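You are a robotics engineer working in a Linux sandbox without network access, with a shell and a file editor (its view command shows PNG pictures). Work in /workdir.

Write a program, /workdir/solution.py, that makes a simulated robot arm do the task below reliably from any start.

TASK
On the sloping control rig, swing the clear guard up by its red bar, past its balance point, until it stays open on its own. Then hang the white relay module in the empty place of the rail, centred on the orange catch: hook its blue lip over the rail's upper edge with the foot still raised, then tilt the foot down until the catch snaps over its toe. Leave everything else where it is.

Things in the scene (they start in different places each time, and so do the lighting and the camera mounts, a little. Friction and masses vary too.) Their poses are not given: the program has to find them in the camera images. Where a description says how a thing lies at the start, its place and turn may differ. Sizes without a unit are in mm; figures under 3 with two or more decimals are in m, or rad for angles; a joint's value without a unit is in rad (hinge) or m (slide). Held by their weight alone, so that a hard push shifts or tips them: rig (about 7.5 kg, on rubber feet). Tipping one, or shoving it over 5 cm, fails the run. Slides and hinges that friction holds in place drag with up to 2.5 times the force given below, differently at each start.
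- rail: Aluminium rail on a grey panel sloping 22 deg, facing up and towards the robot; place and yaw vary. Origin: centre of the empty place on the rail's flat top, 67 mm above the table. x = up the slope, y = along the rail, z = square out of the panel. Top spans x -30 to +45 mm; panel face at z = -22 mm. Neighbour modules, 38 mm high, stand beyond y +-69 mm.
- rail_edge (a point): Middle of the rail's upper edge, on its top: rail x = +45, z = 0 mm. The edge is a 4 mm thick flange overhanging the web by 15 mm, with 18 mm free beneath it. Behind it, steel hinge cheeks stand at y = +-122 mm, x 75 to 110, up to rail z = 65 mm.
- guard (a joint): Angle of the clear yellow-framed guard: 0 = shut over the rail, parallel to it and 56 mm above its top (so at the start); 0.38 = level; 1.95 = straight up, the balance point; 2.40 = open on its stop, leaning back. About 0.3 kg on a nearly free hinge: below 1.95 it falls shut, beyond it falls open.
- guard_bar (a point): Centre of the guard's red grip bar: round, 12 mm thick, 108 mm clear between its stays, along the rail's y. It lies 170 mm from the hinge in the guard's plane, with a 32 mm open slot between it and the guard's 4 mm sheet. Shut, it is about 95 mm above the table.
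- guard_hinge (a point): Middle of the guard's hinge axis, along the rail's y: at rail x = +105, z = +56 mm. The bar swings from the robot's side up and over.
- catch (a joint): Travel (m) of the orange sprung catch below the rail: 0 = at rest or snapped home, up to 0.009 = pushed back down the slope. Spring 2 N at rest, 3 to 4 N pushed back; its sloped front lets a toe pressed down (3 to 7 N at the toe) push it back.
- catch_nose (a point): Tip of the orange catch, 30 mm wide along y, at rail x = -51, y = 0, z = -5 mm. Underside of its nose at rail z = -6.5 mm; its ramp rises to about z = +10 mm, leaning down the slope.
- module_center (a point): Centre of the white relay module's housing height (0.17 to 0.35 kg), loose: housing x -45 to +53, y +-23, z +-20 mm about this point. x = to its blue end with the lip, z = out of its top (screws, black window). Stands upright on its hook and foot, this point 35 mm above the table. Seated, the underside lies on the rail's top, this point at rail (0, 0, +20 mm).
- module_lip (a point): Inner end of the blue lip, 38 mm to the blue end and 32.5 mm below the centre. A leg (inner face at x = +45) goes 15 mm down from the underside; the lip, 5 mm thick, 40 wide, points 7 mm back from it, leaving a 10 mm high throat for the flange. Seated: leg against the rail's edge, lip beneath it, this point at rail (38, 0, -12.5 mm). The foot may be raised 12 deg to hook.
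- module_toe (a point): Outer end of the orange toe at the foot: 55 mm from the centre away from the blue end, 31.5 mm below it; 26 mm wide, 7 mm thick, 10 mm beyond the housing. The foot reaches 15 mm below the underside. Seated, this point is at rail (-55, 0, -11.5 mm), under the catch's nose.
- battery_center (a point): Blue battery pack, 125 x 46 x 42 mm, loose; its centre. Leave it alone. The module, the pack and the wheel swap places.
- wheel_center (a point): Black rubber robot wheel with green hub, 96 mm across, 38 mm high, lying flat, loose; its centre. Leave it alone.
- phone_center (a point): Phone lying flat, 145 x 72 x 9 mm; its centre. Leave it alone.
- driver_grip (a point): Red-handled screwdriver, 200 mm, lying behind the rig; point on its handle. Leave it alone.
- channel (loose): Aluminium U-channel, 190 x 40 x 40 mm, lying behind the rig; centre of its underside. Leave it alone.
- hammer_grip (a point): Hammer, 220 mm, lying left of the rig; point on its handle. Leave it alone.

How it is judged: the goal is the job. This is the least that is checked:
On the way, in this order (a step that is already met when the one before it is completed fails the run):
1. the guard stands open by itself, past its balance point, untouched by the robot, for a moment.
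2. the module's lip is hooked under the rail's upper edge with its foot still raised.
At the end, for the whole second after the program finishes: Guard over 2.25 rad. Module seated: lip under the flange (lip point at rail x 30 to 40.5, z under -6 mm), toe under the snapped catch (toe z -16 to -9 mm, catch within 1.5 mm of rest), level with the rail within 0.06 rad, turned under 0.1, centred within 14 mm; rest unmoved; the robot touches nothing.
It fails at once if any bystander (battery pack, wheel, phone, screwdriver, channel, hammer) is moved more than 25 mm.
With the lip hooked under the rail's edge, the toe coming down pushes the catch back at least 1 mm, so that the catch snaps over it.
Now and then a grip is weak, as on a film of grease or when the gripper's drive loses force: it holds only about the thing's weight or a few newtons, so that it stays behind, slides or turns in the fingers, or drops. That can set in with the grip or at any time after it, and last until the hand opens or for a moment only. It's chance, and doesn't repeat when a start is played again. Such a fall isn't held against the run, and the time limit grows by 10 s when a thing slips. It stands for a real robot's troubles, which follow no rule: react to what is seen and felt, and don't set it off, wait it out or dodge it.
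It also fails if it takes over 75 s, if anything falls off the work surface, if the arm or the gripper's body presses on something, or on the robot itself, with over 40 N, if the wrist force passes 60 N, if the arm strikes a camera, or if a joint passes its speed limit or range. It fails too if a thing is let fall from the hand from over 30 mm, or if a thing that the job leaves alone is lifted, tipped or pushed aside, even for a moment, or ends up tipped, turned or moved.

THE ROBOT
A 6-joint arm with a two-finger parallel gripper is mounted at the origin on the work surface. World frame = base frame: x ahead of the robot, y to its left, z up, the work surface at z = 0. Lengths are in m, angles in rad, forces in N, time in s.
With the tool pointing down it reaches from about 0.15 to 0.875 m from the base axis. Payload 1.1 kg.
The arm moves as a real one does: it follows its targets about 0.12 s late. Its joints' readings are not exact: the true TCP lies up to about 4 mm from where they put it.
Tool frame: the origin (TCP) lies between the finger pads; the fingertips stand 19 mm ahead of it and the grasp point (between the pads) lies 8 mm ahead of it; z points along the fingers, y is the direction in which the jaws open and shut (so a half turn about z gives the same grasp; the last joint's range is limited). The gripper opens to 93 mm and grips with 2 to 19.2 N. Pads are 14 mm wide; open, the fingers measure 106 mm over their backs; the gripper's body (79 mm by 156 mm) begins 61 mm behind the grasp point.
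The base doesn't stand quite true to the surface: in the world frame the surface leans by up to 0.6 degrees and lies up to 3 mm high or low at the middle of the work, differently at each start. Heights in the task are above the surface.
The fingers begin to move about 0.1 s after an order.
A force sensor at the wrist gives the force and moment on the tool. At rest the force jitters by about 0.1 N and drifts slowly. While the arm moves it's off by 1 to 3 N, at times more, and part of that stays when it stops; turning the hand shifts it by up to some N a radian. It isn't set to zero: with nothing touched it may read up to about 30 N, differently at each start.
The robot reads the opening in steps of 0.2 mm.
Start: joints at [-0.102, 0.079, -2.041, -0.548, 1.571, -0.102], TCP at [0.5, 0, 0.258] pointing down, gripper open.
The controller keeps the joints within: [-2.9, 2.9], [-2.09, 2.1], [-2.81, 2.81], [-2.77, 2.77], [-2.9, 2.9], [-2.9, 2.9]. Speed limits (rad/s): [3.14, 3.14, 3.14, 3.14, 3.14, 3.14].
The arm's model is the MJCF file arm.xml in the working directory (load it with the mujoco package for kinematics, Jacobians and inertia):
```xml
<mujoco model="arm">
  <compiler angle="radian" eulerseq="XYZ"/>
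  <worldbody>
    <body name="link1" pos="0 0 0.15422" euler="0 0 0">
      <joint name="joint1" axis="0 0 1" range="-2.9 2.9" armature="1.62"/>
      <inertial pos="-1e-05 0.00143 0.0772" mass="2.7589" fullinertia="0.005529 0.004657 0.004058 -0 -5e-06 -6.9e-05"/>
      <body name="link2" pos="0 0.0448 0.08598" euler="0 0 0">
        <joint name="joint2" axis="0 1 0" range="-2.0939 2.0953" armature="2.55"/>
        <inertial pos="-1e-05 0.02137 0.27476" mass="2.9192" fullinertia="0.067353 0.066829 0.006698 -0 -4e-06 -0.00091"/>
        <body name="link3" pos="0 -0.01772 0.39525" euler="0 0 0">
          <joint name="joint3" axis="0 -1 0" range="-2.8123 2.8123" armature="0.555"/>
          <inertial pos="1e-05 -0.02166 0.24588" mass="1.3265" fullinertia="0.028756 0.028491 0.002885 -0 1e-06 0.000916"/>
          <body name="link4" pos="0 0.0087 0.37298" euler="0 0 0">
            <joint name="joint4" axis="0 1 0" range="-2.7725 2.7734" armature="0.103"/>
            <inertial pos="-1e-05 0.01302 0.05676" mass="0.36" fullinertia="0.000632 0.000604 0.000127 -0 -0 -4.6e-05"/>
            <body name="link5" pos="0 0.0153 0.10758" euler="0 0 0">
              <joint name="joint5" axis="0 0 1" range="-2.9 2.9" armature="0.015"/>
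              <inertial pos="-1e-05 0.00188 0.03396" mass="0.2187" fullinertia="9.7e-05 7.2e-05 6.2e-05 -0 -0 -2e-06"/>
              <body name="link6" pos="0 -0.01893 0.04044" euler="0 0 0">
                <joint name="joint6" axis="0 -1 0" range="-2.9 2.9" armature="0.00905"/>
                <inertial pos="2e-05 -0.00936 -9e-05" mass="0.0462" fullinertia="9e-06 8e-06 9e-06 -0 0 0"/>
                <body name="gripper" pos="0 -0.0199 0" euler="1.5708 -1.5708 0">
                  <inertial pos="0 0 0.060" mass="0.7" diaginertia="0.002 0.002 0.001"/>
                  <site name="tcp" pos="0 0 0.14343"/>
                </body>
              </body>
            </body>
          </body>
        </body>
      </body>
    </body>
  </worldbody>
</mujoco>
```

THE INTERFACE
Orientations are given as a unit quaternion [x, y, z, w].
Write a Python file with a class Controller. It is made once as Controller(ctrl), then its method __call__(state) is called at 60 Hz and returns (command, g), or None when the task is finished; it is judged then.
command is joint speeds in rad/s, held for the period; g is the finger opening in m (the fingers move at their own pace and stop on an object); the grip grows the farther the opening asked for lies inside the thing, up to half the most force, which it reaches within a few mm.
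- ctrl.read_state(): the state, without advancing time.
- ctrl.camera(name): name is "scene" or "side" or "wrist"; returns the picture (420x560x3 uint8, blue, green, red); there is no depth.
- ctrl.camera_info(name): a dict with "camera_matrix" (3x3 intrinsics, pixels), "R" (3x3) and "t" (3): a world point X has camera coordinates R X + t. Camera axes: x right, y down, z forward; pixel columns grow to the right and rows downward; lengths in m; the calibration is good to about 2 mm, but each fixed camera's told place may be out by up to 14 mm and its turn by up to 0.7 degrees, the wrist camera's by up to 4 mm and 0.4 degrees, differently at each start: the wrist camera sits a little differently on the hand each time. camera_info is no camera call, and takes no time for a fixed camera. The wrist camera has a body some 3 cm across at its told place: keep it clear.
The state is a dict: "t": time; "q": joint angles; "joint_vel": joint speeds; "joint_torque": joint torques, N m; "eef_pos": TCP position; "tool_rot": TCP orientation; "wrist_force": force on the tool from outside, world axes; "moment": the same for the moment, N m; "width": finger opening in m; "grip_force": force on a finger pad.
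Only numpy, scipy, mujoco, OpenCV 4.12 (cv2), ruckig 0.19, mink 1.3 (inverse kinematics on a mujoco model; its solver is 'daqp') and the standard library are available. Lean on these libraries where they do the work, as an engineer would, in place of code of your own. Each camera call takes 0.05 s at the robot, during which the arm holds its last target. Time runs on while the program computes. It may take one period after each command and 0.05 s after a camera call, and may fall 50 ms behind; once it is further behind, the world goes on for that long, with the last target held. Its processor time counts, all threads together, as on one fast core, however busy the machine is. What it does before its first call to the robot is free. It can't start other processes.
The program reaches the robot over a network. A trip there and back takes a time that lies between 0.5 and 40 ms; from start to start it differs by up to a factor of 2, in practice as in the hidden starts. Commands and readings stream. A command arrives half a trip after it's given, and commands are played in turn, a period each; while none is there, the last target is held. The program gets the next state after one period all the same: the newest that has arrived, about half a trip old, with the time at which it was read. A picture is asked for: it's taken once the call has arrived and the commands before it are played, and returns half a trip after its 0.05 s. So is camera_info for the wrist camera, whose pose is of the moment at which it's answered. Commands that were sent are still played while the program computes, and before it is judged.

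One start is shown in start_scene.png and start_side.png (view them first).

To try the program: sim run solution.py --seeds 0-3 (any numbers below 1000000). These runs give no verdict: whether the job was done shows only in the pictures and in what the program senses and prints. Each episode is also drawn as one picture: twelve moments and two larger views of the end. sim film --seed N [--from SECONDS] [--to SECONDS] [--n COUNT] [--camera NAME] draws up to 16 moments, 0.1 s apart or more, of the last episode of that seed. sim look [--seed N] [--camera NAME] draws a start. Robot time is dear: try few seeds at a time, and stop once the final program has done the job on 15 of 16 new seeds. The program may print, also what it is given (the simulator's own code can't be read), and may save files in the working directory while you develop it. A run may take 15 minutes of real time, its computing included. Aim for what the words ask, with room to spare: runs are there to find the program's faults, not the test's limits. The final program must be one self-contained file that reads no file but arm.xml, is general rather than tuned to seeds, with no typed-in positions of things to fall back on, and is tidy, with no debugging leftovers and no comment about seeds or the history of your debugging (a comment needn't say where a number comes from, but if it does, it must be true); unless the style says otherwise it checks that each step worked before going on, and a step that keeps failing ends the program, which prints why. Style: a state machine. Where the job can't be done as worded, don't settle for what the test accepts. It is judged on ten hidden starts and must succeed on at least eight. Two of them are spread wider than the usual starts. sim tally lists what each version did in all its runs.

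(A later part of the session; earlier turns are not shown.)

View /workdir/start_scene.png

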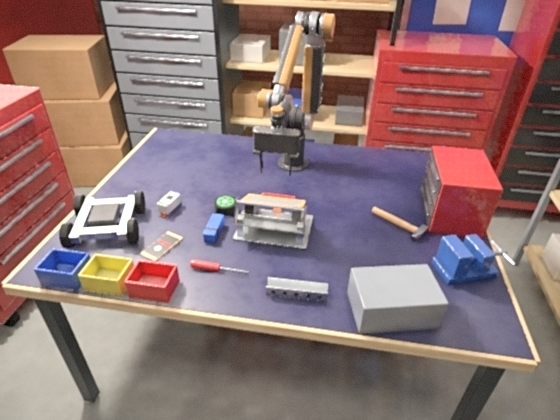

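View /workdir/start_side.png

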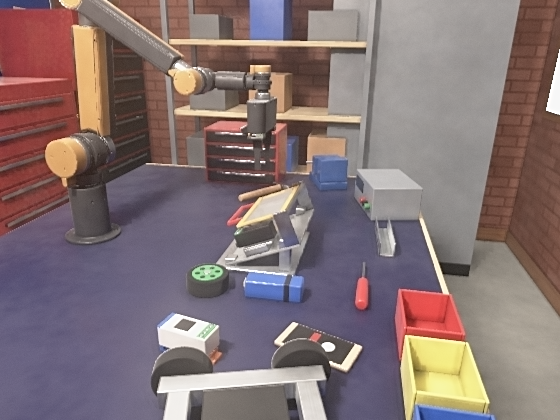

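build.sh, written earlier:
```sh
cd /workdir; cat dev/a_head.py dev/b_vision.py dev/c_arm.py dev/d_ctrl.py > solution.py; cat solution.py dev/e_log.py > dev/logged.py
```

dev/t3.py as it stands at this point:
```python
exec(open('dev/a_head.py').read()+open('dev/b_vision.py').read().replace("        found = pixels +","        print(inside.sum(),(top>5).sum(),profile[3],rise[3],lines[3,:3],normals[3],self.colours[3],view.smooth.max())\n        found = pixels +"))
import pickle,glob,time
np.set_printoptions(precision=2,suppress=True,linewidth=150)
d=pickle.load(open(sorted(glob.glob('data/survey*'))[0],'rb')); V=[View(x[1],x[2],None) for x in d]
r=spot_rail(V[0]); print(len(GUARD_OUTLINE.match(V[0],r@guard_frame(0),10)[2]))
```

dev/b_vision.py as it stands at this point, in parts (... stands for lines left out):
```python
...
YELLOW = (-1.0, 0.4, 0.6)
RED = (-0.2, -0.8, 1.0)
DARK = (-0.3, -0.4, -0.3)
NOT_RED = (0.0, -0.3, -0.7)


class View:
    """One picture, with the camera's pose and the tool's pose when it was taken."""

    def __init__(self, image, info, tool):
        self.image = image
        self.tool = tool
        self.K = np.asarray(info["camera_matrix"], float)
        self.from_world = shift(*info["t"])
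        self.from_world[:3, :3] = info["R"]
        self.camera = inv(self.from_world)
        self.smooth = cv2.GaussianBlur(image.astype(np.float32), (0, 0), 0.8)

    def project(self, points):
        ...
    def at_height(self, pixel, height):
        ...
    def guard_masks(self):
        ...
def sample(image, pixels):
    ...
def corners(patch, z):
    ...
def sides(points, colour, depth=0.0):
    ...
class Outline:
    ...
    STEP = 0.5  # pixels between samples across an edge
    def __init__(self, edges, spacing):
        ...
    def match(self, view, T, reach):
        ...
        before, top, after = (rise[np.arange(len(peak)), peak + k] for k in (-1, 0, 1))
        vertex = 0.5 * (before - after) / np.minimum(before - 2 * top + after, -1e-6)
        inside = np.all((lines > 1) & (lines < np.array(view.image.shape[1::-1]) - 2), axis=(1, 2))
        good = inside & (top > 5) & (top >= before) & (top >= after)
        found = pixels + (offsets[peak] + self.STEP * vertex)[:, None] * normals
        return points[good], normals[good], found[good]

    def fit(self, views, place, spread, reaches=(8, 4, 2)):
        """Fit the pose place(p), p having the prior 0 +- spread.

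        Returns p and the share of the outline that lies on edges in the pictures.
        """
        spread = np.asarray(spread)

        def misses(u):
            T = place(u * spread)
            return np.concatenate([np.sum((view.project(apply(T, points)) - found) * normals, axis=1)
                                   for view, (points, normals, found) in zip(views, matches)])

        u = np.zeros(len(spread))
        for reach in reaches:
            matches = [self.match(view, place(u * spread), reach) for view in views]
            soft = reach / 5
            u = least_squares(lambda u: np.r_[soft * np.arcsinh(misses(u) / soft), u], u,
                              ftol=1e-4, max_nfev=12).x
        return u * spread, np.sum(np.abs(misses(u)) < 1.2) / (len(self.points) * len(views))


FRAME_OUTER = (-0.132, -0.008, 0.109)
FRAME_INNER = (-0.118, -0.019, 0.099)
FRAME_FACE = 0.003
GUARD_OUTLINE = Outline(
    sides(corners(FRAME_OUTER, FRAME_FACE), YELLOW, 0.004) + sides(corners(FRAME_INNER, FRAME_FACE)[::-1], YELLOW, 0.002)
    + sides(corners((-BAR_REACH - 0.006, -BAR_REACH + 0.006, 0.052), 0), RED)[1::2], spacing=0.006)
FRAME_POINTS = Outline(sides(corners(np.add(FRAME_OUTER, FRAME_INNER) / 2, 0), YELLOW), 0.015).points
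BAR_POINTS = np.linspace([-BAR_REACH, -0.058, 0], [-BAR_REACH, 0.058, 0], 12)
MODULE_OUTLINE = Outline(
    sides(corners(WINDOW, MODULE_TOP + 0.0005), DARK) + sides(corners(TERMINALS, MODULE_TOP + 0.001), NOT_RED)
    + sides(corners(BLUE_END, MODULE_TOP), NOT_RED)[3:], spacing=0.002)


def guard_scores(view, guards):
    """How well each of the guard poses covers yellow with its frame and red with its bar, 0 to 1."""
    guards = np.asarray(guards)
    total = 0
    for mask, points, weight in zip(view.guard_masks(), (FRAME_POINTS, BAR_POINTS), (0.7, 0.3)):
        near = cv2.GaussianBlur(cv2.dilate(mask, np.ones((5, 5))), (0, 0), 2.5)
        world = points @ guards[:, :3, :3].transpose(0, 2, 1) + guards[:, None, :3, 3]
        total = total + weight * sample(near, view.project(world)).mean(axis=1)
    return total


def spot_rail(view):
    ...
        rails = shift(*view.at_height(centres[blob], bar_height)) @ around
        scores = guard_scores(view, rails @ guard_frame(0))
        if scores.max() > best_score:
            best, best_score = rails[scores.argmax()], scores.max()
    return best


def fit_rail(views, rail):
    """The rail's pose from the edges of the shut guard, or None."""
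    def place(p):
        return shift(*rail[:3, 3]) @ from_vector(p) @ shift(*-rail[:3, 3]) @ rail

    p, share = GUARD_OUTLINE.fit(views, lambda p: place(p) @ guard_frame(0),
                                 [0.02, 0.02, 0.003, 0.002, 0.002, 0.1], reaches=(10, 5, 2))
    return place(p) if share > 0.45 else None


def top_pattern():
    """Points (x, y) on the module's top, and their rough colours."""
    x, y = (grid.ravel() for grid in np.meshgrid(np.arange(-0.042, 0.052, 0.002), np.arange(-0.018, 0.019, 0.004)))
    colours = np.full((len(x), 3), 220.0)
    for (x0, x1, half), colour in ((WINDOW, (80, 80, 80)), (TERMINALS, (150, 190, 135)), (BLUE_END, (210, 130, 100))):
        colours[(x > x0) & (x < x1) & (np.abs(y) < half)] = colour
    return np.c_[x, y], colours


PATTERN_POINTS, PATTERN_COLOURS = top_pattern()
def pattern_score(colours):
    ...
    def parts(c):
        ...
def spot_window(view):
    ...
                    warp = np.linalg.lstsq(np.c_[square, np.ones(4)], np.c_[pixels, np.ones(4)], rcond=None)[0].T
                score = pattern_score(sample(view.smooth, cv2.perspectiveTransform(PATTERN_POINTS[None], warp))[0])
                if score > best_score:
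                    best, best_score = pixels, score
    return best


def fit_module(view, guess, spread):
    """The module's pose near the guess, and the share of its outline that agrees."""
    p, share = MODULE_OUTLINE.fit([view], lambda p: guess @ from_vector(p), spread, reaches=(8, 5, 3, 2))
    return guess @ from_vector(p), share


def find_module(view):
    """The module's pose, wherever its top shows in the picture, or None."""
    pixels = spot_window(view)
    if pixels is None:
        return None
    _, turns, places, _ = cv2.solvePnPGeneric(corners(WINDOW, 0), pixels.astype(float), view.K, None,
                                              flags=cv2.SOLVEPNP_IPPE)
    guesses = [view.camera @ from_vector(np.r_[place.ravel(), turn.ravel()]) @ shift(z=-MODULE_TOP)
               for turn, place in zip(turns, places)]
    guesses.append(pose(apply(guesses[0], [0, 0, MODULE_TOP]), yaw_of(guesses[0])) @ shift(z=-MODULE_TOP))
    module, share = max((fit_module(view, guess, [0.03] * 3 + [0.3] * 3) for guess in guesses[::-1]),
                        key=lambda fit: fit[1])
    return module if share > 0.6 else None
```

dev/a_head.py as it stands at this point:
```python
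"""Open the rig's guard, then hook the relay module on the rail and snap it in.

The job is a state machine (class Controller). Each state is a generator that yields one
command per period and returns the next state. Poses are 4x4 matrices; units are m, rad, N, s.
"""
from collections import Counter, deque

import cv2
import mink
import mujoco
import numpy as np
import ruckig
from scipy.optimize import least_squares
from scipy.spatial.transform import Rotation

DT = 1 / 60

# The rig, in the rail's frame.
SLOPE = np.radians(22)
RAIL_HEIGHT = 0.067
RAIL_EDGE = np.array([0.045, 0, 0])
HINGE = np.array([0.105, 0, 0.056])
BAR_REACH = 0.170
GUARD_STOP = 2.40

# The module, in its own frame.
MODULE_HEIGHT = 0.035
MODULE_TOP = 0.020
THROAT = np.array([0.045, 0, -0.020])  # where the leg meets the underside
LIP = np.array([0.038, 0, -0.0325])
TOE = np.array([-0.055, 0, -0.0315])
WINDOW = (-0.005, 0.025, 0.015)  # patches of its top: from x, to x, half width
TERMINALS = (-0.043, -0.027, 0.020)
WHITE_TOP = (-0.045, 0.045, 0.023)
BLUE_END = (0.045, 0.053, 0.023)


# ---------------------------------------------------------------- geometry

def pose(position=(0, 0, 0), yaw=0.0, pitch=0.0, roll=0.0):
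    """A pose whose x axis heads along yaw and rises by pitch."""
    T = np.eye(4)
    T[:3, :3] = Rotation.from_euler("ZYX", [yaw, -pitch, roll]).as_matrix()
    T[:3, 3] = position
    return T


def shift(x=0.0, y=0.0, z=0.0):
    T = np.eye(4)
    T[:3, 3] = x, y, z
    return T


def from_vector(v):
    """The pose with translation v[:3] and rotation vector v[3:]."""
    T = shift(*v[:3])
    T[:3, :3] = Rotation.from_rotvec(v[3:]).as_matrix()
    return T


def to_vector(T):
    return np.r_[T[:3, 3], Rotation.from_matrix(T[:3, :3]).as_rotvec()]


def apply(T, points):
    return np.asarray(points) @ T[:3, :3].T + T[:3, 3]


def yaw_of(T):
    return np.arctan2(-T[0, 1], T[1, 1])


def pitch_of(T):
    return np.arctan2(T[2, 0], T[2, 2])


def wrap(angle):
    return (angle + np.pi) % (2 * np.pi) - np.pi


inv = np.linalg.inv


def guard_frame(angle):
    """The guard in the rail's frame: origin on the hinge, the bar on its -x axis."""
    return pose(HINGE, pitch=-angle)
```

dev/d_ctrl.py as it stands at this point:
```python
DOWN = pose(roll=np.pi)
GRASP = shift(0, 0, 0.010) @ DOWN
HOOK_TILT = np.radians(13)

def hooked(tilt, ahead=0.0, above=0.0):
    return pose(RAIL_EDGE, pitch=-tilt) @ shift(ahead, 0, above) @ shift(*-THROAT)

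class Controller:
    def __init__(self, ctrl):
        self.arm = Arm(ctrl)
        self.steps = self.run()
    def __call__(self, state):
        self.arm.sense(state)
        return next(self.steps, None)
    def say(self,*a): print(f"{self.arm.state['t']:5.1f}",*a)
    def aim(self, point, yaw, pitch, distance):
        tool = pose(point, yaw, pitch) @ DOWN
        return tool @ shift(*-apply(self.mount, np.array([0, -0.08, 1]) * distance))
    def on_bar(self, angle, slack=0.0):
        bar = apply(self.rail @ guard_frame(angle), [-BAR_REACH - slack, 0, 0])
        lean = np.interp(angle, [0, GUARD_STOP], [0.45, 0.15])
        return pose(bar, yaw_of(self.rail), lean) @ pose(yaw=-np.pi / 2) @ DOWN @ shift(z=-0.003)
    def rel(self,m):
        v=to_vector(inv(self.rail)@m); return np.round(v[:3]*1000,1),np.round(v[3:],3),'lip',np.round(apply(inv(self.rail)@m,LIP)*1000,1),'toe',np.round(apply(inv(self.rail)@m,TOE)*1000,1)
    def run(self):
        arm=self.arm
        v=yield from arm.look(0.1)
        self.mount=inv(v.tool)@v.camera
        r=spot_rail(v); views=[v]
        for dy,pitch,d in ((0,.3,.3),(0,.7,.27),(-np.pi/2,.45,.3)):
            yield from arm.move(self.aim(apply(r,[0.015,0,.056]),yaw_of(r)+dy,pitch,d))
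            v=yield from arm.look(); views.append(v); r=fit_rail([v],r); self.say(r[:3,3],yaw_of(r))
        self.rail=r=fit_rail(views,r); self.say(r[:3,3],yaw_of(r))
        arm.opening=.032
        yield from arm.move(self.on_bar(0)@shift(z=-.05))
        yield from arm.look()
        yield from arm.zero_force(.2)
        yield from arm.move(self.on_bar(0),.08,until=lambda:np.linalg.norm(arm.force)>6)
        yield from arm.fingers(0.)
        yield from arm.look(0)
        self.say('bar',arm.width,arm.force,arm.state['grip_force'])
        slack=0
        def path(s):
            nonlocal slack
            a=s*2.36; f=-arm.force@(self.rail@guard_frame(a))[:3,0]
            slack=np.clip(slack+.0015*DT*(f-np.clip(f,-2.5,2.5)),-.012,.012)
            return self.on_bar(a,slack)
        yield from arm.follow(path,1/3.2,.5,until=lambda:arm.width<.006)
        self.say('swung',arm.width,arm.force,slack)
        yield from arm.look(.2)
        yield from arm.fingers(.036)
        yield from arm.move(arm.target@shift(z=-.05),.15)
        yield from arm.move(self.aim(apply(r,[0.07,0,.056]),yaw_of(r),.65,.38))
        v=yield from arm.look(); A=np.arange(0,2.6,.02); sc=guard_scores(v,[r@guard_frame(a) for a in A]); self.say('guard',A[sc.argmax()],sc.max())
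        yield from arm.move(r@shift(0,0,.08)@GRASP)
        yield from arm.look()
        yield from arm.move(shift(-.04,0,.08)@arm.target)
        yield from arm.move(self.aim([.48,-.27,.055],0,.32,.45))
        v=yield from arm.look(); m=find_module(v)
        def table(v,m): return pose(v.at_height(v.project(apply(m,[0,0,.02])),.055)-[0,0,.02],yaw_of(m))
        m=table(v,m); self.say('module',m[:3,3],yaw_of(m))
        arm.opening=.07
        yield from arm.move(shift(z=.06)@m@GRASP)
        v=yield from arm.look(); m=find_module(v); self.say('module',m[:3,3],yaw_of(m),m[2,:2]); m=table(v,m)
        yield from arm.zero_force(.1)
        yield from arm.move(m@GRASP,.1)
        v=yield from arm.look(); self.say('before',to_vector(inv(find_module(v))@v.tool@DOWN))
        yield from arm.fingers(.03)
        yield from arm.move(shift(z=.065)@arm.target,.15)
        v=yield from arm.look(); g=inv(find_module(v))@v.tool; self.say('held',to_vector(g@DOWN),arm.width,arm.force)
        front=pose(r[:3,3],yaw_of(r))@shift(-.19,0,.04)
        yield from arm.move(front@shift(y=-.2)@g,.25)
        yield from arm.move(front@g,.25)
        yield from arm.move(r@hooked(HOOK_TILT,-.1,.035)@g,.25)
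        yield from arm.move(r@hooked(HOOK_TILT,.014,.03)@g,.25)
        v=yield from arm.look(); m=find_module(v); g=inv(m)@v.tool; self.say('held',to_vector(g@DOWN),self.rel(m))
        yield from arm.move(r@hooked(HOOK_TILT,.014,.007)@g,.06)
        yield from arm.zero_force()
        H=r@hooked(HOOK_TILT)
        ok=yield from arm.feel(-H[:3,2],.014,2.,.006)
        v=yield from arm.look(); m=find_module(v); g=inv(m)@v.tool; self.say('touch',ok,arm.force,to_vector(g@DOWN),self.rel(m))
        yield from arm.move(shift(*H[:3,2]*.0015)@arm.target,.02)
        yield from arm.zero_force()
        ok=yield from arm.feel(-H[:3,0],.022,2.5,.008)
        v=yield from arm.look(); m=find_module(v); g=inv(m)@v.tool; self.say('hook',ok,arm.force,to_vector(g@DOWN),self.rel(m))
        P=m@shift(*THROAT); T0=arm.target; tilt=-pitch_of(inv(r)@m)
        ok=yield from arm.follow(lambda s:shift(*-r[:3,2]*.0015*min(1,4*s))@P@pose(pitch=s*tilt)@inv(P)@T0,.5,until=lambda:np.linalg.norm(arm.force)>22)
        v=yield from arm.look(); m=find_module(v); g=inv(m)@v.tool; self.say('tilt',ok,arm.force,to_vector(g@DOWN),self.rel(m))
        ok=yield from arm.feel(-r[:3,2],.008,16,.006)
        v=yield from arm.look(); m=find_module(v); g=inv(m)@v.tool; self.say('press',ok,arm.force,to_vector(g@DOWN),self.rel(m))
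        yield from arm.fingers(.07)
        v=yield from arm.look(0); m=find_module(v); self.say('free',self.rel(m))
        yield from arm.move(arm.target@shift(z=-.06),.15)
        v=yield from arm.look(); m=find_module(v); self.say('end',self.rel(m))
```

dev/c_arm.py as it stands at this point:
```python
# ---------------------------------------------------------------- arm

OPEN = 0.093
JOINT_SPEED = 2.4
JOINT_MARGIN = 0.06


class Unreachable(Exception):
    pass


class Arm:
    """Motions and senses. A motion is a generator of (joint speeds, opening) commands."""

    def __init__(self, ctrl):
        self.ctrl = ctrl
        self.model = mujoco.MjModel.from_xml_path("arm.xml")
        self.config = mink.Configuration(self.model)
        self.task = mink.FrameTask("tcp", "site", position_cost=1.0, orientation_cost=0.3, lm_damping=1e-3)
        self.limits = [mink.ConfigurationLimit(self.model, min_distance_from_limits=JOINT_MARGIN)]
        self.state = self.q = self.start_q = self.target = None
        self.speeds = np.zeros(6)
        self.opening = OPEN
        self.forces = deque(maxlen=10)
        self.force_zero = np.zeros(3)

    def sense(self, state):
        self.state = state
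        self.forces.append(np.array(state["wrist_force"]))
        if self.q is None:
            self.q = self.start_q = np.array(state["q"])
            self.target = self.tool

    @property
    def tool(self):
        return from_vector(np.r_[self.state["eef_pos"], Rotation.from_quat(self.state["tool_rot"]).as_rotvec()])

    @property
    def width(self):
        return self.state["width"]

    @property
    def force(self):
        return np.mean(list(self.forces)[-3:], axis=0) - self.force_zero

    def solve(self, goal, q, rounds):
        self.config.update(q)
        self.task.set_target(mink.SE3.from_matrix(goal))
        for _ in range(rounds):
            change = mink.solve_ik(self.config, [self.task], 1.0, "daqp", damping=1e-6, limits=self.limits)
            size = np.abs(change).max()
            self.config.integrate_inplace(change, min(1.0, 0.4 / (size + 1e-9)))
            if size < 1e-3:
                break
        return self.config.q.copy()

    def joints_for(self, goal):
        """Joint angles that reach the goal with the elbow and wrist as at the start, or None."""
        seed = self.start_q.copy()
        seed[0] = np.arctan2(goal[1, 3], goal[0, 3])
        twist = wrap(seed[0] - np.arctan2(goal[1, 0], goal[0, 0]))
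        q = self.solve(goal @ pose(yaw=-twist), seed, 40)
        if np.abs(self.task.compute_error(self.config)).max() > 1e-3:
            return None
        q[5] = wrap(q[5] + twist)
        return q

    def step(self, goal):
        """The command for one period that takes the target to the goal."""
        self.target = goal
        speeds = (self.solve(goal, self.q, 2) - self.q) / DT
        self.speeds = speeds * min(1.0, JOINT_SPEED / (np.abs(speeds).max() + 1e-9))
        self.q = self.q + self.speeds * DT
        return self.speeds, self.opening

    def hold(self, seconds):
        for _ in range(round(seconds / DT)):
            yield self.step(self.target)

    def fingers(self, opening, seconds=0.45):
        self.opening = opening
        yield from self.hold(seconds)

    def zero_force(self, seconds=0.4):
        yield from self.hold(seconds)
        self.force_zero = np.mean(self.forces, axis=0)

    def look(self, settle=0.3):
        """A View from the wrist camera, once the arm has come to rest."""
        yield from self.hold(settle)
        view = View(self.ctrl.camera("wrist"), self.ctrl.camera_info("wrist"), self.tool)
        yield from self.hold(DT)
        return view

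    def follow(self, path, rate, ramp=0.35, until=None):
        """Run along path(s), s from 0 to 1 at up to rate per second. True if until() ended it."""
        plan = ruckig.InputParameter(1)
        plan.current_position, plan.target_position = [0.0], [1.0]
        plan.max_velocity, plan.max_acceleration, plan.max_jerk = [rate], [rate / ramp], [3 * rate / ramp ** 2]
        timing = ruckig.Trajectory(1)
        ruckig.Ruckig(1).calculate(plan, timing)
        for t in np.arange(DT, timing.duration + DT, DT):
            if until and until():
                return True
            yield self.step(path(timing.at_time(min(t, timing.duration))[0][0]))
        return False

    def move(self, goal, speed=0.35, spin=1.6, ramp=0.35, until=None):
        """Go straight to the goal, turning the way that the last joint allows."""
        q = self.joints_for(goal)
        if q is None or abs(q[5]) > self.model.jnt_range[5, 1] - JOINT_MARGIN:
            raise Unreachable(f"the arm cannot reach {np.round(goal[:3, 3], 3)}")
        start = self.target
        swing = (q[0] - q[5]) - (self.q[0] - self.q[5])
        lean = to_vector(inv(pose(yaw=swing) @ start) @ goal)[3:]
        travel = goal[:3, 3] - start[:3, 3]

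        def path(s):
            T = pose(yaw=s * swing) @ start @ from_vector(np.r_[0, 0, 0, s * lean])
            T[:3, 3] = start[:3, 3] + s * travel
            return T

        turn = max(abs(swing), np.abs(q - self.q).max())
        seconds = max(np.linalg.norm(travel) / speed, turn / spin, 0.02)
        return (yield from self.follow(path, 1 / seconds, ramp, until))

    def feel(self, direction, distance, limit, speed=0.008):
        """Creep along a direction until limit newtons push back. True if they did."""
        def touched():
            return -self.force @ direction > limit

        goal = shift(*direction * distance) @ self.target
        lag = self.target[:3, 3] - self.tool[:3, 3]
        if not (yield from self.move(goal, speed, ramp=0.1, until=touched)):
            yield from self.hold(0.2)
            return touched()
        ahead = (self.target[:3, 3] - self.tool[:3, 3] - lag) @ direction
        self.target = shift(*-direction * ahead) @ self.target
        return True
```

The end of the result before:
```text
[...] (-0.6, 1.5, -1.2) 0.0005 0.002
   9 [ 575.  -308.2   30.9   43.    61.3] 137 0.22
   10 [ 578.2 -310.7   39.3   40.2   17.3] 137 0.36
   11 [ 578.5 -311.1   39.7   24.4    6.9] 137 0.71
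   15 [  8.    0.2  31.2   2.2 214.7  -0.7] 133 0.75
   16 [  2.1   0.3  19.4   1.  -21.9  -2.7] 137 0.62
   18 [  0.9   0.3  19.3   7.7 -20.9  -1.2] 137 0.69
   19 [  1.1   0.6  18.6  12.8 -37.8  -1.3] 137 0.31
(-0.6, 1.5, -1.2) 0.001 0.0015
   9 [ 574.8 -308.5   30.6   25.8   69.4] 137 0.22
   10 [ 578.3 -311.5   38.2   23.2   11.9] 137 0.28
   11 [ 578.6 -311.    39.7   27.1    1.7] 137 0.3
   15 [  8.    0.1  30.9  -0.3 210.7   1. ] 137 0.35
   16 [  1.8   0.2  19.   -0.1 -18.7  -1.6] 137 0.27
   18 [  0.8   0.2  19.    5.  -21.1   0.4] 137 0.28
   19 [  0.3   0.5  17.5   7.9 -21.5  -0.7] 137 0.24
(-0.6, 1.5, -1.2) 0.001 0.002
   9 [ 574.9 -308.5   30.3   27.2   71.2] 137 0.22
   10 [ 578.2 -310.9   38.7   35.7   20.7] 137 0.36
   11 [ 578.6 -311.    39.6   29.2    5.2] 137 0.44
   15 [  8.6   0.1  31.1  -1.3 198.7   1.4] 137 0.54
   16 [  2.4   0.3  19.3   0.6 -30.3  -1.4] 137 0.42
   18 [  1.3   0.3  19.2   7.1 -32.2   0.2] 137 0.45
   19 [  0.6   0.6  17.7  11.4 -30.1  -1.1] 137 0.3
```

```bash
cd /workdir; python - <<'E'
import re
s=open('dev/b_vision.py').read()
a=s.index('FRAME_OUTER = '); b=s.index('def guard_scores')
s=s[:a]+'''GUARD_OUTLINE = Outline(
    sides(corners(FRAME_OUTER, 0.0025), YELLOW, depth=0.0045)
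    + sides(corners(FRAME_INNER, 0.0025)[::-1], YELLOW, depth=0.0025)
    + sides(corners(BAR, 0), RED)[1::2], spacing=0.006)
MODULE_OUTLINE = Outline(
    sides(corners(WINDOW, MODULE_TOP + 0.0005), DARK, depth=0.0005)
    + sides(corners(TERMINALS, MODULE_TOP + 0.001), GREEN, depth=0.001)
    + sides(corners(BLUE_END, MODULE_TOP), NOT_RED)[3:], spacing=0.002)
FRAME_POINTS = Outline(sides(corners(np.add(FRAME_OUTER, FRAME_INNER) / 2, 0), YELLOW), spacing=0.015).points
BAR_POINTS = np.linspace([-BAR_REACH, -0.058, 0], [-BAR_REACH, 0.058, 0], 12)


'''+s[b:]
s=s.replace("DARK = (","GREEN = (-0.7, 1.6, -1.2)\nDARK = (")
a=s.index('    def fit(self, views'); b=s.index('GUARD_OUTLINE = ')
s=s[:a]+'''    def fit(self, view, guess, spread, reaches):
        """The pose near the guess that fits the picture, and the share of the outline that agrees.

        spread tells how far the guess may be off, along and about each of its own axes.
        """
        def placed(u):
            return guess @ from_vector(u * spread)

        def misses(u):
            return np.sum((view.project(apply(placed(u), points)) - found) * normals, axis=1)

        u = np.zeros(6)
        for reach in reaches:
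            points, normals, found = self.match(view, placed(u), reach)
            soft = reach / 5
            u = least_squares(lambda u: np.r_[soft * np.arcsinh(misses(u) / soft), u], u,
                              ftol=1e-4, max_nfev=12).x
        return placed(u), np.sum(np.abs(misses(u)) < 1.2) / len(self.points)


'''+s[b:]
a=s.index('def fit_rail'); b=s.index('def top_pattern')
s=s[:a]+'''def measure_rail(view):
    """The rail's pose from the edges of the shut guard, or None."""
    rough = spot_rail(view)
    if rough is None:
        return None
    guard, _ = GUARD_OUTLINE.fit(view, rough @ guard_frame(0), [0.02] * 3 + [0.05] * 3, reaches=(10, 5))
    sloped = pose(guard[:3, 3], yaw_of(guard), SLOPE)
    guard, share = GUARD_OUTLINE.fit(view, sloped, [0.01] * 3 + [0.002, 0.002, 0.02], reaches=(5, 2))
    rail = guard @ inv(guard_frame(0))
    return rail if share > 0.5 and abs(rail[2, 3] - RAIL_HEIGHT) < 0.015 else None


def measure_guard(view, rail):
    """The guard's angle, or None if it does not show."""
    angles = np.arange(0, GUARD_STOP + 0.2, 0.02)
    scores = guard_scores(view, [rail @ guard_frame(angle) for angle in angles])
    return angles[scores.argmax()] if scores.max() > 0.4 else None


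'''+s[b:]
a=s.index('def fit_module'); b=s.index('def find_module')
s=s[:a]+s[b:]
s=s.replace('def find_module','def measure_module')
s=s.replace('''    module, share = max((fit_module(view, guess, [0.03] * 3 + [0.3] * 3) for guess in guesses[::-1]),
                        key=lambda fit: fit[1])
''','''    fits = [MODULE_OUTLINE.fit(view, guess, [0.03] * 3 + [0.3] * 3, reaches=(8, 5, 3, 2)) for guess in guesses]
    module, share = max(fits, key=lambda fit: fit[1])
''').replace("guesses.append(pose(","guesses.insert(0, pose(")
open('dev/b_vision.py','w').write(s)
s=open('dev/a_head.py').read()
s=s.replace("WHITE_TOP = (-0.045, 0.045, 0.023)\n","")
s=s.replace("""BAR_REACH = 0.170
GUARD_STOP = 2.40
""","""HINGE_BOX = ((0.075, -0.127, -0.060), (0.110, 0.127, 0.065))

# The guard, in its own frame. A patch is (from x, to x, half width).
GUARD_STOP = 2.40
BAR_REACH = 0.170
BAR = (-0.176, -0.164, 0.052)
FRAME_OUTER = (-0.132, -0.008, 0.108)
FRAME_INNER = (-0.118, -0.020, 0.098)
GUARD_BOX = ((-0.176, -0.108, -0.006), (0.0, 0.108, 0.006))
""").replace("  # patches of its top: from x, to x, half width","").replace("MODULE_TOP =","MODULE_WIDTH = 0.046\nMODULE_TOP =")
s+='''def hooked(tilt, ahead=0.0, above=0.0):
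    """The module in the rail's frame: foot raised by tilt, throat ahead of and above the edge."""
    return pose(RAIL_EDGE, pitch=-tilt) @ shift(ahead, 0, above) @ shift(*-THROAT)


def box_distance(points, frame, box):
    local = apply(inv(frame), points)
    return np.linalg.norm(local - np.clip(local, *box), axis=-1)


'''
open('dev/a_head.py','w').write(s)
s=open('dev/c_arm.py').read()
s=s.replace('''class Unreachable(Exception):
    pass''','''class Stuck(Exception):
    """The job cannot go on; the message says why."""''').replace("raise Unreachable","raise Stuck")
s=s.replace('''    def step(self, goal):''','''    def reaches(self, goal):
        """Whether the goal is in reach with room to spare in the elbow and the last joint."""
        q = self.joints_for(goal)
        return q is not None and 0.35 < abs(q[2]) < 2.62 and abs(q[5]) < 2.76

    def step(self, goal):''')
open('dev/c_arm.py','w').write(s)
E
cat > dev/d_ctrl.py <<'E'
# ---------------------------------------------------------------- the job

DOWN = pose(roll=np.pi)  # the tool pointing along a frame's -z, its camera towards +x
ACROSS = pose(yaw=-np.pi / 2) @ DOWN  # the same with the jaws along x
HAND_CORNERS = np.array([(x, y, z) for x in (-0.04, 0, 0.04) for y in (-0.078, 0, 0.078) for z in (-0.053, -0.14)])
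# Spots whose overhead views together cover the work area.
SEARCH_GRID = [(x, y) for x in (0.48, 0.66, 0.36) for y in (-0.27, 0.0, 0.27)]
OVERHEAD = 0.27  # TCP height at which the hand may turn freely beside the open guard
CARRY_HEIGHT = MODULE_HEIGHT + 0.068
BAR_OPENING = 0.034
MODULE_OPENING = 0.070
MODULE_SQUEEZE = 0.030
HOOK_TILT = np.radians(12)
HOOK_AHEAD = 0.014
MAX_VISITS = 5


class Controller:
    """The state machine.

    locate_rig > grip_bar > swing_guard > check_guard > find_module > approach_module > grip_module >
    lift_module > carry_module > land_on_edge > hook_lip > tilt_foot > inspect.
    Detours: turn_module, put_back, regrip, unhook and lose_module.
    """

    def __init__(self, ctrl):
        cv2.setNumThreads(1)
        self.arm = Arm(ctrl)
        self.mount = None  # the camera in the tool's frame
        self.rail = None
        self.module = None  # as last seen
        self.grasp = None  # the tool in the module's frame: planned, then measured while holding
        self.holding = False
        self.picked_from = None  # the tool's pose where the module was gripped
        self.visits = Counter()
        self.steps = self.locate_rig()

    def __call__(self, state):
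        self.arm.sense(state)
        try:
            if self.holding and self.arm.width < MODULE_WIDTH - 0.008:
                self.enter(self.lose_module)
            while True:
                try:
                    return next(self.steps)
                except StopIteration as end:
                    if end.value is None:
                        return None
                    self.enter(end.value)
        except Stuck as why:
            self.say(f"giving up: {why}")
            return None

    def enter(self, state):
        self.visits[state.__name__] += 1
        if self.visits[state.__name__] > MAX_VISITS:
            raise Stuck(f"{state.__name__} has been tried {MAX_VISITS} times")
        self.steps = state()

    def say(self, text):
        print(f"{self.arm.state['t']:5.1f} s  {text}")

    # ------------------------------------------------------------ shared by the states

    def aim(self, point, distance, yaw=0.0, pitch=0.32):
        """The tool pose that shows the point above the fingers in the picture."""
        sighted = apply(self.mount, np.array([0, -0.08, 1]) * distance)
        return pose(point, yaw, pitch) @ DOWN @ shift(*-sighted)

    def overhead(self, spot):
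        return self.aim([*spot, MODULE_HEIGHT + MODULE_TOP], 0.46)

    def fits(self, tool):
        """Whether the arm reaches this pose with hand and camera clear of the open guard and its hinge."""
        def gap(points):
            return min(box_distance(apply(tool, points), self.rail @ guard_frame(GUARD_STOP), GUARD_BOX).min(),
                       box_distance(apply(tool, points), self.rail, HINGE_BOX).min())

        return gap(HAND_CORNERS) > 0.012 and gap(self.mount[:3, 3]) > 0.035 and self.arm.reaches(tool)

    def pushed(self, limit):
        return lambda: np.linalg.norm(self.arm.force) > limit

    def let_go(self, opening, back=0.05):
        self.holding = False
        yield from self.arm.fingers(opening, 0.35)
        yield from self.arm.move(self.arm.target @ shift(z=-back), 0.2)

    def place(self, module, speed, until=None):
        """Move the held module to a pose in the rail's frame."""
        return (yield from self.arm.move(self.rail @ module @ self.grasp, speed, spin=0.8, until=until))

    def check_hold(self, settle=0.25):
        """Measure the module in the hand. True if it is gripped firmly and has not moved in the fingers."""
        view = yield from self.arm.look(settle)
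        module = measure_module(view)
        if module is None:
            self.module = view.tool @ inv(self.grasp)
            self.say("the module's top does not show in the hand")
            return False
        change = to_vector(inv(module) @ view.tool @ inv(self.grasp))
        slid, turned = np.linalg.norm(change[:3]), np.linalg.norm(change[3:])
        self.module, self.grasp = module, inv(module) @ view.tool
        squeeze = self.arm.state["grip_force"]
        firm = slid < 0.003 and turned < 0.07 and squeeze > 5
        if not firm:
            self.say(f"weak hold: slid {slid * 1e3:.1f} mm, turned {turned:.2f} rad, grip {squeeze:.1f} N")
        return firm

    @property
    def on_rail(self):
        """The module as last seen, in the rail's frame."""
        return inv(self.rail) @ self.module

    @property
    def throat_gap(self):
        """From the middle of the rail's edge to the module's throat, in the rail's frame."""
        return apply(self.on_rail, THROAT) - RAIL_EDGE

    def over_rig(self, point):
        return np.all(np.abs(apply(inv(self.rail), point)[:2]) < (0.08, 0.11))

    def leg_behind_edge(self, within):
        along, _, above = self.throat_gap
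        return -0.005 < along < within and abs(above) < 0.007 and abs(yaw_of(self.on_rail)) < 0.3

    def centred(self):
        return abs(self.on_rail[1, 3]) < 0.007 and abs(yaw_of(self.on_rail)) < 0.06

    def foot_down(self):
        return abs(pitch_of(self.on_rail)) < 0.05 and apply(self.on_rail, TOE)[2] < -0.007

    # ------------------------------------------------------------ the guard

    def on_bar(self, angle):
        """The tool holding the bar; it leans forward so that the bar comes to rest on one finger."""
        bar = apply(self.rail @ guard_frame(angle), [-BAR_REACH, 0, 0])
        first_lean = np.interp(np.hypot(*self.rail[:2, 3]), [0.44, 0.52], [0.15, 0.40])
        lean = np.interp(angle, [0, GUARD_STOP], [first_lean, 0.18])
        return pose(bar, yaw_of(self.rail), lean) @ ACROSS @ shift(z=-0.003)

    def locate_rig(self):
        arm = self.arm
        arm.opening = OPEN
        for spot in [None] + SEARCH_GRID:
            if spot:
                yield from arm.move(self.overhead(spot))
            view = yield from arm.look(0.3 if spot else 0.1)
            if self.mount is None:
                self.mount = inv(view.tool) @ view.camera
            rough = spot_rail(view) if spot or self.rail is None else self.rail
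            if rough is None:
                continue
            close_up = self.aim(apply(rough, [0.015, 0, HINGE[2]]), 0.28, yaw_of(rough), SLOPE)
            if not arm.reaches(close_up):
                continue
            yield from arm.move(close_up)
            rail = measure_rail((yield from arm.look(0.4)))
            if rail is not None:
                self.rail = rail
                self.say(f"rail at {np.round(rail[:3, 3], 3)}, yaw {yaw_of(rail):.2f}")
                return self.grip_bar
        raise Stuck("the shut guard is nowhere to be seen")

    def grip_bar(self):
        arm = self.arm
        arm.opening = BAR_OPENING
        yield from arm.move(self.on_bar(0) @ shift(z=-0.045))
        yield from arm.zero_force(0.3)
        if not (yield from arm.move(self.on_bar(0), 0.07, until=self.pushed(6))):
            yield from arm.fingers(0.0)
            if 0.009 < arm.width < 0.015:
                return self.swing_guard
        self.say("missed the bar")
        yield from self.let_go(BAR_OPENING)
        return self.locate_rig

    def swing_guard(self):
        """Lead the bar along its arc to just short of the stop, giving way to forces across the arc."""
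        arm = self.arm
        give = np.zeros(2)

        def path(s):
            angle = s * (GUARD_STOP - 0.05)
            across = (self.rail @ guard_frame(angle))[:3, :2]
            load = arm.force @ across
            give[:] = np.clip(give + 0.0015 * DT * (load - np.clip(load, -2, 2)), -0.012, 0.012)
            return shift(*across @ give) @ self.on_bar(angle)

        if (yield from arm.follow(path, 1 / 3.6, ramp=0.6, until=lambda: arm.width < 0.006 or self.pushed(25)())):
            self.say("the bar slipped out" if arm.width < 0.006 else "the guard resists")
        yield from arm.hold(0.15)
        yield from self.let_go(BAR_OPENING)
        return self.check_guard

    def check_guard(self):
        arm = self.arm
        arm.opening = OPEN
        angle = measure_guard((yield from arm.look(0.4)), self.rail)
        if angle is None:
            yield from arm.move(self.aim(apply(self.rail, HINGE), 0.38, yaw_of(self.rail), 0.55))
            angle = measure_guard((yield from arm.look()), self.rail)
        if angle is None or angle < GUARD_STOP - 0.15:
            self.say("the guard is not open")
            return self.locate_rig
        self.say(f"the guard stands open at {angle:.2f} rad")
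        return self.find_module

    # ------------------------------------------------------------ fetching the module

    def find_module(self):
        arm = self.arm
        arm.opening = OPEN
        if arm.target[2, 3] < OVERHEAD:
            yield from arm.move(shift(z=OVERHEAD - arm.target[2, 3]) @ arm.target)
        last_seen = [] if self.module is None else [self.module[:2, 3]]
        for viewpoint in filter(arm.reaches, map(self.overhead, last_seen + SEARCH_GRID)):
            yield from arm.move(viewpoint, 0.45)
            view = yield from arm.look()
            module = measure_module(view)
            if module is None:
                continue
            # From this far, what it rests on tells its height and tilt better than its outline does.
            top = view.project(apply(module, [0, 0, MODULE_TOP]))
            on_rig = view.at_height(top, self.rail[2, 3] + 0.045)
            if self.over_rig(on_rig):
                face = pose(on_rig, yaw_of(module), SLOPE - HOOK_TILT / 2)
            else:
                face = pose(view.at_height(top, MODULE_HEIGHT + MODULE_TOP), yaw_of(module))
            self.module = face @ shift(z=-MODULE_TOP)
            self.say(f"module at {np.round(self.module[:3, 3], 3)}, yaw {yaw_of(module):.2f}")
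            return self.approach_module
        raise Stuck("the module's top is nowhere to be seen; it may have toppled")

    def approach_module(self):
        """Choose a grasp, with the camera over the blue end if possible, and hover over it."""
        arm = self.arm
        grasps = [shift(0.002, 0, 0.002) @ pose(yaw=yaw, pitch=lean) @ shift(z=0.008) @ DOWN
                  for yaw in (0, np.pi) for lean in (0, 0.15, 0.3)]
        self.grasp = next((grasp for grasp in grasps if self.fits(self.module @ grasp)), None)
        if self.grasp is None:
            raise Stuck("there is no room to grip the module")
        hover = shift(z=0.055) @ self.module @ self.grasp
        yield from arm.move(shift(z=OVERHEAD - hover[2, 3]) @ hover, spin=2.0)
        yield from arm.move(hover)
        return self.grip_module

    def grip_module(self):
        arm = self.arm
        module = measure_module((yield from arm.look()))
        if module is None:
            self.say("the module is not under the hand")
            return self.find_module
        standing = module[2, 2] > np.cos(0.07)
        self.module = pose(module[:3, 3], yaw_of(module)) if standing else module
        self.picked_from = self.module @ self.grasp
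        if not arm.reaches(self.picked_from, spare=False):
            return self.approach_module
        arm.opening = MODULE_OPENING
        yield from arm.zero_force(0)
        yield from arm.move(self.picked_from @ shift(z=-0.042), 0.1, ramp=0.2)
        if not (yield from arm.move(self.picked_from, 0.08, until=self.pushed(6))):
            yield from arm.fingers(MODULE_SQUEEZE)
            view = yield from arm.look(0.05)
            module = measure_module(view)
            self.holding = module is not None and abs(arm.width - MODULE_WIDTH) < 0.003
        if not self.holding:
            self.say("missed the module")
            return self.regrip
        self.module, self.grasp = module, inv(module) @ view.tool
        if self.grasp[0, 0] < 0:
            return self.turn_module
        if self.leg_behind_edge(0.008) and self.centred():
            return self.hook_lip
        return self.unhook if self.leg_behind_edge(0.025) else self.lift_module

    def turn_module(self):
        """The module could only be gripped back to front: turn it on the spot until that is no longer so."""
        arm = self.arm
        wanted = wrap(arm.q[5] + np.pi)
        turn = np.sign(wanted) * (abs(wanted) - 2.6 if abs(wanted) > 2.7 else 0.5)
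        self.say(f"turning the module by {turn:.2f} rad to grip it the other way round")
        centre = shift(*self.module[:3, 3])
        self.picked_from = centre @ pose(yaw=turn) @ inv(centre) @ arm.target
        yield from arm.move(shift(z=0.012) @ arm.target, 0.1)
        yield from self.set_down()
        self.module = self.picked_from @ inv(self.grasp)
        yield from self.let_go(MODULE_OPENING, back=0.15)
        arm.opening = OPEN
        return self.approach_module

    def set_down(self):
        """Take the module over the place it was picked from and lower it until it is borne."""
        arm = self.arm
        height = max(arm.target[2, 3] - self.picked_from[2, 3], 0.01)
        yield from arm.move(shift(z=height) @ self.picked_from, 0.2, spin=1.0)
        yield from arm.zero_force(0.25)
        yield from arm.feel(np.array([0, 0, -1.0]), height + 0.001, 6, speed=0.03)

    def lift_module(self):
        arm = self.arm
        rise = max(CARRY_HEIGHT - self.module[2, 3], 0.045)
        for height in (0.015, rise):
            yield from arm.move(shift(z=height) @ self.picked_from, 0.15)
            if not (yield from self.check_hold(0.15)):
                return self.put_back
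        return self.carry_module

    def carry_module(self):
        """Carry it low, round to the front of the rig, and from there up the slope to the edge."""
        arm = self.arm
        if not self.over_rig(self.module[:3, 3]):
            level = pose([*self.rail[:2, 3], CARRY_HEIGHT], yaw_of(self.rail))
            x, y, _ = apply(inv(level), self.module[:3, 3])
            if x > -0.10 and abs(y) > 0.11:
                corner = apply(level, [-0.12, np.sign(y) * max(abs(y), 0.2), 0])
                yield from arm.move(shift(*corner) @ pose(yaw=0.25 * arm.q[5]) @ shift(*-self.module[:3, 3])
                                    @ arm.target, 0.2)
            tool_to_module = inv(self.grasp)[:3, 3]
            yield from arm.move(level @ shift(-0.15, 0, 0.005) @ DOWN @ shift(*-tool_to_module), 0.2, spin=1.3)
            yield from self.check_hold(0.15)
        hover = hooked(HOOK_TILT, HOOK_AHEAD, 0.028)
        if not self.can_hang(hover):
            return self.put_back
        yield from self.place(hover, 0.2)
        yield from self.check_hold()
        return self.land_on_edge if self.can_hang(hooked(HOOK_TILT, HOOK_AHEAD)) else self.put_back

    def can_hang(self, module):
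        """Whether the module, as it lies in the hand, can be taken to this pose on the rail."""
        return self.in_sight and self.grasp[2, 3] < 0.028 and self.fits(self.rail @ module @ self.grasp)

    def put_back(self):
        self.say("putting the module down for a new grip")
        yield from self.set_down()
        return self.regrip

    def regrip(self):
        yield from self.let_go(MODULE_OPENING)
        self.grasp = self.planned_grasp
        return self.grip_module

    def lose_module(self):
        self.say("the module slipped out")
        self.module = self.arm.tool @ inv(self.grasp)
        yield from self.let_go(MODULE_OPENING, back=0.03)
        return self.find_module

    # ------------------------------------------------------------ hanging it on the rail

    def land_on_edge(self):
        """With the lip beyond the edge and the foot raised, feel for the edge with the underside."""
        arm = self.arm
        up = (self.rail @ hooked(HOOK_TILT))[:3, 2]
        yield from self.place(hooked(HOOK_TILT, HOOK_AHEAD, 0.006), 0.06)
        yield from arm.zero_force()
        touched = yield from arm.feel(-up, 0.012, 1.5, speed=0.007)
        if not (yield from self.check_hold(0.1)):
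            return self.regrip
        if not touched:
            self.say("the edge lies lower than it looked")
            self.rail = shift(*-0.005 * up) @ self.rail
            return self.land_on_edge
        self.say(f"on the edge, throat {np.round(self.throat_gap * 1e3, 1)} mm from it")
        yield from arm.move(shift(*0.0015 * up) @ arm.target, 0.02, ramp=0.1)
        return self.hook_lip

    def hook_lip(self):
        """Draw the module down the slope until its leg meets the edge, the lip under the flange."""
        arm = self.arm
        yield from arm.zero_force()
        touched = yield from arm.feel(-self.module[:3, 0], self.throat_gap[0] + 0.009, 3, speed=0.01)
        if (yield from self.check_hold()) and touched and self.leg_behind_edge(0.005):
            self.say(f"lip hooked, throat {np.round(self.throat_gap * 1e3, 1)} mm from the edge, "
                     f"foot raised {-pitch_of(self.on_rail):.2f} rad")
            return self.tilt_foot
        self.say(f"not hooked, throat {np.round(self.throat_gap * 1e3, 1)} mm from the edge")
        return self.unhook if self.firm else self.regrip

    def unhook(self):
        """Bring a module that hangs askew or half hooked to the middle of the place."""
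        arm = self.arm
        ahead, aside, _ = self.throat_gap
        yield from arm.zero_force(0.2)
        if self.foot_down() and abs(aside) < 0.028 and ahead < 0.005:  # the catch holds the toe
            yield from self.place(hooked(0, 0.001, 0.001), 0.02, until=self.pushed(15))
            yield from self.check_hold()
            return self.hook_lip
        for module in (shift(y=aside) @ hooked(HOOK_TILT, ahead + 0.002, 0.001), hooked(HOOK_TILT, HOOK_AHEAD, 0.003)):
            yield from self.place(module, 0.04, until=self.pushed(15))
        return self.land_on_edge if (yield from self.check_hold()) else self.regrip

    def tilt_foot(self):
        """Turn the module about the edge so that the toe passes the catch, press it home and draw it tight."""
        arm = self.arm
        uphill, _, normal = self.rail[:3, :3].T
        pivot, start = self.module @ shift(*THROAT), arm.target
        tilt = max(0.01 - pitch_of(self.on_rail), 0.01)

        def path(s):
            return shift(*-0.0015 * min(1, 4 * s) * normal) @ pivot @ pose(pitch=s * tilt) @ inv(pivot) @ start

        yield from arm.follow(path, 0.14 / tilt, until=self.pushed(22))
        yield from arm.feel(-normal, 0.005, 10, speed=0.007)
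        yield from arm.hold(0.2)
        yield from arm.feel(-uphill, 0.004, 5, speed=0.008)
        firm = yield from self.check_hold()
        if self.foot_down():
            return self.inspect
        self.say(f"the foot is still raised {-pitch_of(self.on_rail):.2f} rad")
        return self.tilt_foot if firm else self.regrip

    def inspect(self):
        """Let go, then check the module's seat from above and the catch from beside the foot."""
        arm = self.arm
        yield from self.let_go(MODULE_OPENING)
        module = measure_module((yield from arm.look()))
        if module is None:
            return self.find_module
        self.module = module
        self.say(f"throat {np.round(self.throat_gap * 1e3, 1)} mm from the edge, "
                 f"tilt {pitch_of(self.on_rail):.3f} rad, turn {yaw_of(self.on_rail):.3f} rad")
        yield from arm.move(self.rail @ shift(-0.06, 0.0, 0.085) @ ACROSS)
        yield from arm.look()
        if self.leg_behind_edge(0.005) and self.centred() and self.foot_down():
            self.say("done: the module is seated")
            return None
        self.say("the module is not seated")
        return self.approach_module
E
python - <<'E'
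s=open('/workdir/dev/d_ctrl.py').read()
s=s.replace("""        self.grasp = None  # the tool in the module's frame: planned, then measured while holding
        self.holding = False
""","""        self.planned_grasp = self.grasp = None  # the tool in the module's frame: wanted, and as last seen
        self.holding = self.in_sight = self.firm = False
""")
s=s.replace("""        module = measure_module(view)
        if module is None:
            self.module = view.tool""","""        module = measure_module(view)
        self.in_sight = self.firm = module is not None
        if module is None:
            self.module = view.tool""")
s=s.replace("""        firm = slid < 0.003 and turned < 0.07 and squeeze > 5
        if not firm:""","""        self.firm = slid < 0.003 and turned < 0.07 and squeeze > 5
        if not self.firm:""").replace("        return firm\n","        return self.firm\n").replace("firm = yield from self.check_hold()","yield from self.check_hold()").replace("self.tilt_foot if firm","self.tilt_foot if self.firm")
s=s.replace("""        self.grasp = next((grasp""","""        self.planned_grasp = next((grasp""").replace("""        if self.grasp is None:
            raise""","""        if self.planned_grasp is None:
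            raise""").replace("hover = shift(z=0.055) @ self.module @ self.grasp","hover = shift(z=0.055) @ self.module @ self.planned_grasp").replace("self.picked_from = self.module @ self.grasp","self.picked_from = self.module @ self.planned_grasp").replace("        self.grasp = self.planned_grasp\n","")
open('/workdir/dev/d_ctrl.py','w').write(s)
s=open('/workdir/dev/c_arm.py').read()
s=s.replace('''    def reaches(self, goal):
        """Whether the goal is in reach with room to spare in the elbow and the last joint."""
        q = self.joints_for(goal)
        return q is not None and 0.35 < abs(q[2]) < 2.62 and abs(q[5]) < 2.76
''','''    def reaches(self, goal, spare=0.07):
        """Whether the goal is in reach, with spare radians left in the elbow and the last joint."""
        q = self.joints_for(goal)
        return q is not None and 0.25 + spare < abs(q[2]) < 2.72 - spare and abs(q[5]) < 2.83 - spare
''')
# the tool pose that goes with a picture comes from the camera's own pose
s=s.replace('''        view = View(self.ctrl.camera("wrist"), self.ctrl.camera_info("wrist"), self.tool)
''','''        view = View(self.ctrl.camera("wrist"), self.ctrl.camera_info("wrist"))
        if self.mount is None:
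            self.mount = inv(self.tool) @ view.camera
''').replace("        self.speeds = np.zeros(6)\n","        self.mount = None  # the camera in the tool's frame\n")
s=s.replace("self.speeds = speeds * min","speeds *= min").replace("self.speeds","speeds")
s=s.replace('''    def follow(self''','''    def tool_in(self, view):
        """The tool's pose when the picture was taken."""
        return view.camera @ inv(self.mount)

    def follow(self''')
open('/workdir/dev/c_arm.py','w').write(s)
s=open('/workdir/dev/d_ctrl.py').read()
s=s.replace("        self.mount = None  # the camera in the tool's frame\n","").replace("""            if self.mount is None:
                self.mount = inv(view.tool) @ view.camera
""","").replace("self.mount","self.arm.mount").replace("view.tool","self.arm.tool_in(view)").replace("spare=False","spare=0")
open('/workdir/dev/d_ctrl.py','w').write(s)
s=open('/workdir/dev/b_vision.py').read()
s=s.replace("with the camera's pose and the tool's pose when","with the camera's pose when").replace("image, info, tool)","image, info)").replace("        self.tool = tool\n","")
open('/workdir/dev/b_vision.py','w').write(s)
s=open('/workdir/dev/e_log.py').read().replace(",tool","")
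open('/workdir/dev/e_log.py','w').write(s)
E
sh dev/build.sh; sim run dev/logged.py --seeds 1-3
```

```text
seed 1: ran (34.38 s, 0.05 s of it while the program computed)
  peaks (forces smoothed over 0.04 s; joint_speed as a share of its limit): {'wrist_N': 10.27, 'joint_speed': 0.66}
  printed:
    id 89290
      1.6 s  rail at [0.579 0.155 0.071], yaw 0.36
     11.0 s  the guard stands open at 2.44 rad
     13.2 s  module at [ 0.445 -0.08   0.035], yaw -2.78
     18.6 s  missed the module
     21.9 s  missed the module
     25.3 s  missed the module
     28.6 s  missed the module
     32.0 s  missed the module
     33.1 s  giving up: grip_module has been tried 5 times
seed 2: stopped at 17.94 s: the program stopped with an error, or used up its computing time (17.94 s)
  peaks (forces smoothed over 0.04 s; joint_speed as a share of its limit): {'wrist_N': 11.49, 'joint_speed': 0.55}
  printed:
    Traceback (most recent call last):
      File "/workdir/dev/logged.py", line 927, in __call__
        try: r=_C.__call__(s,st)
               ~~~~~~~~~~~^^^^^^
      File "/workdir/dev/logged.py", line 533, in __call__
        return next(self.steps)
      File "/workdir/dev/logged.py", line 752, in grip_module
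        module = measure_module(view)
      File "/workdir/dev/logged.py", line 325, in measure_module
        pixels = spot_window(view)
      File "/workdir/dev/logged.py", line 306, in spot_window
        quad = cv2.approxPolyN(contour, 4, ensure_convex=True).reshape(-1, 2).astype(np.float32)
               ~~~~~~~~~~~~~~~^^^^^^^^^^^^^^^^^^^^^^^^^^^^^^^^
    cv2.error: OpenCV(4.12.0) /io/opencv/modules/imgproc/src/approx.cpp:987: error: (-215:Assertion failed) (curve.cols == 1 && curve.rows >= nsides) || (curve.rows == 1 && curve.cols >= nsides) in function 'approxPolyN'
    
    id 27526
      1.5 s  rail at [0.536 0.075 0.068], yaw -0.07
     10.9 s  the guard stands open at 2.40 rad
     13.3 s  module at [ 0.63  -0.154  0.035], yaw 0.52
seed 3: ran (46.72 s, 0.07 s of it while the program computed)
  peaks (forces smoothed over 0.04 s; joint_speed as a share of its limit): {'wrist_N': 9.97, 'joint_speed': 0.64}
  printed:
    id 42481
      1.5 s  rail at [0.549 0.081 0.069], yaw 0.18
     10.9 s  the guard stands open at 2.36 rad
     13.1 s  module at [ 0.414 -0.397  0.035], yaw 2.52
     17.4 s  turning the module by 0.32 rad to grip it the other way round
     36.2 s  on the edge, throat [14.2 -0.  -4.1] mm from it
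     38.8 s  lip hooked, throat [ 1.5 -0.1  0.9] mm from the edge, foot raised 0.20 rad
     43.5 s  throat [-0.5  0.2 -3. ] mm from the edge, tilt 0.017 rad, turn 0.002 rad
     45.3 s  done: the module is seated
seed 1 drawn, picture: /workdir/pics/film_9_1.png
seed 2 drawn, picture: /workdir/pics/film_9_2.png
seed 3 drawn, picture: /workdir/pics/film_9_3.png
3 run
```

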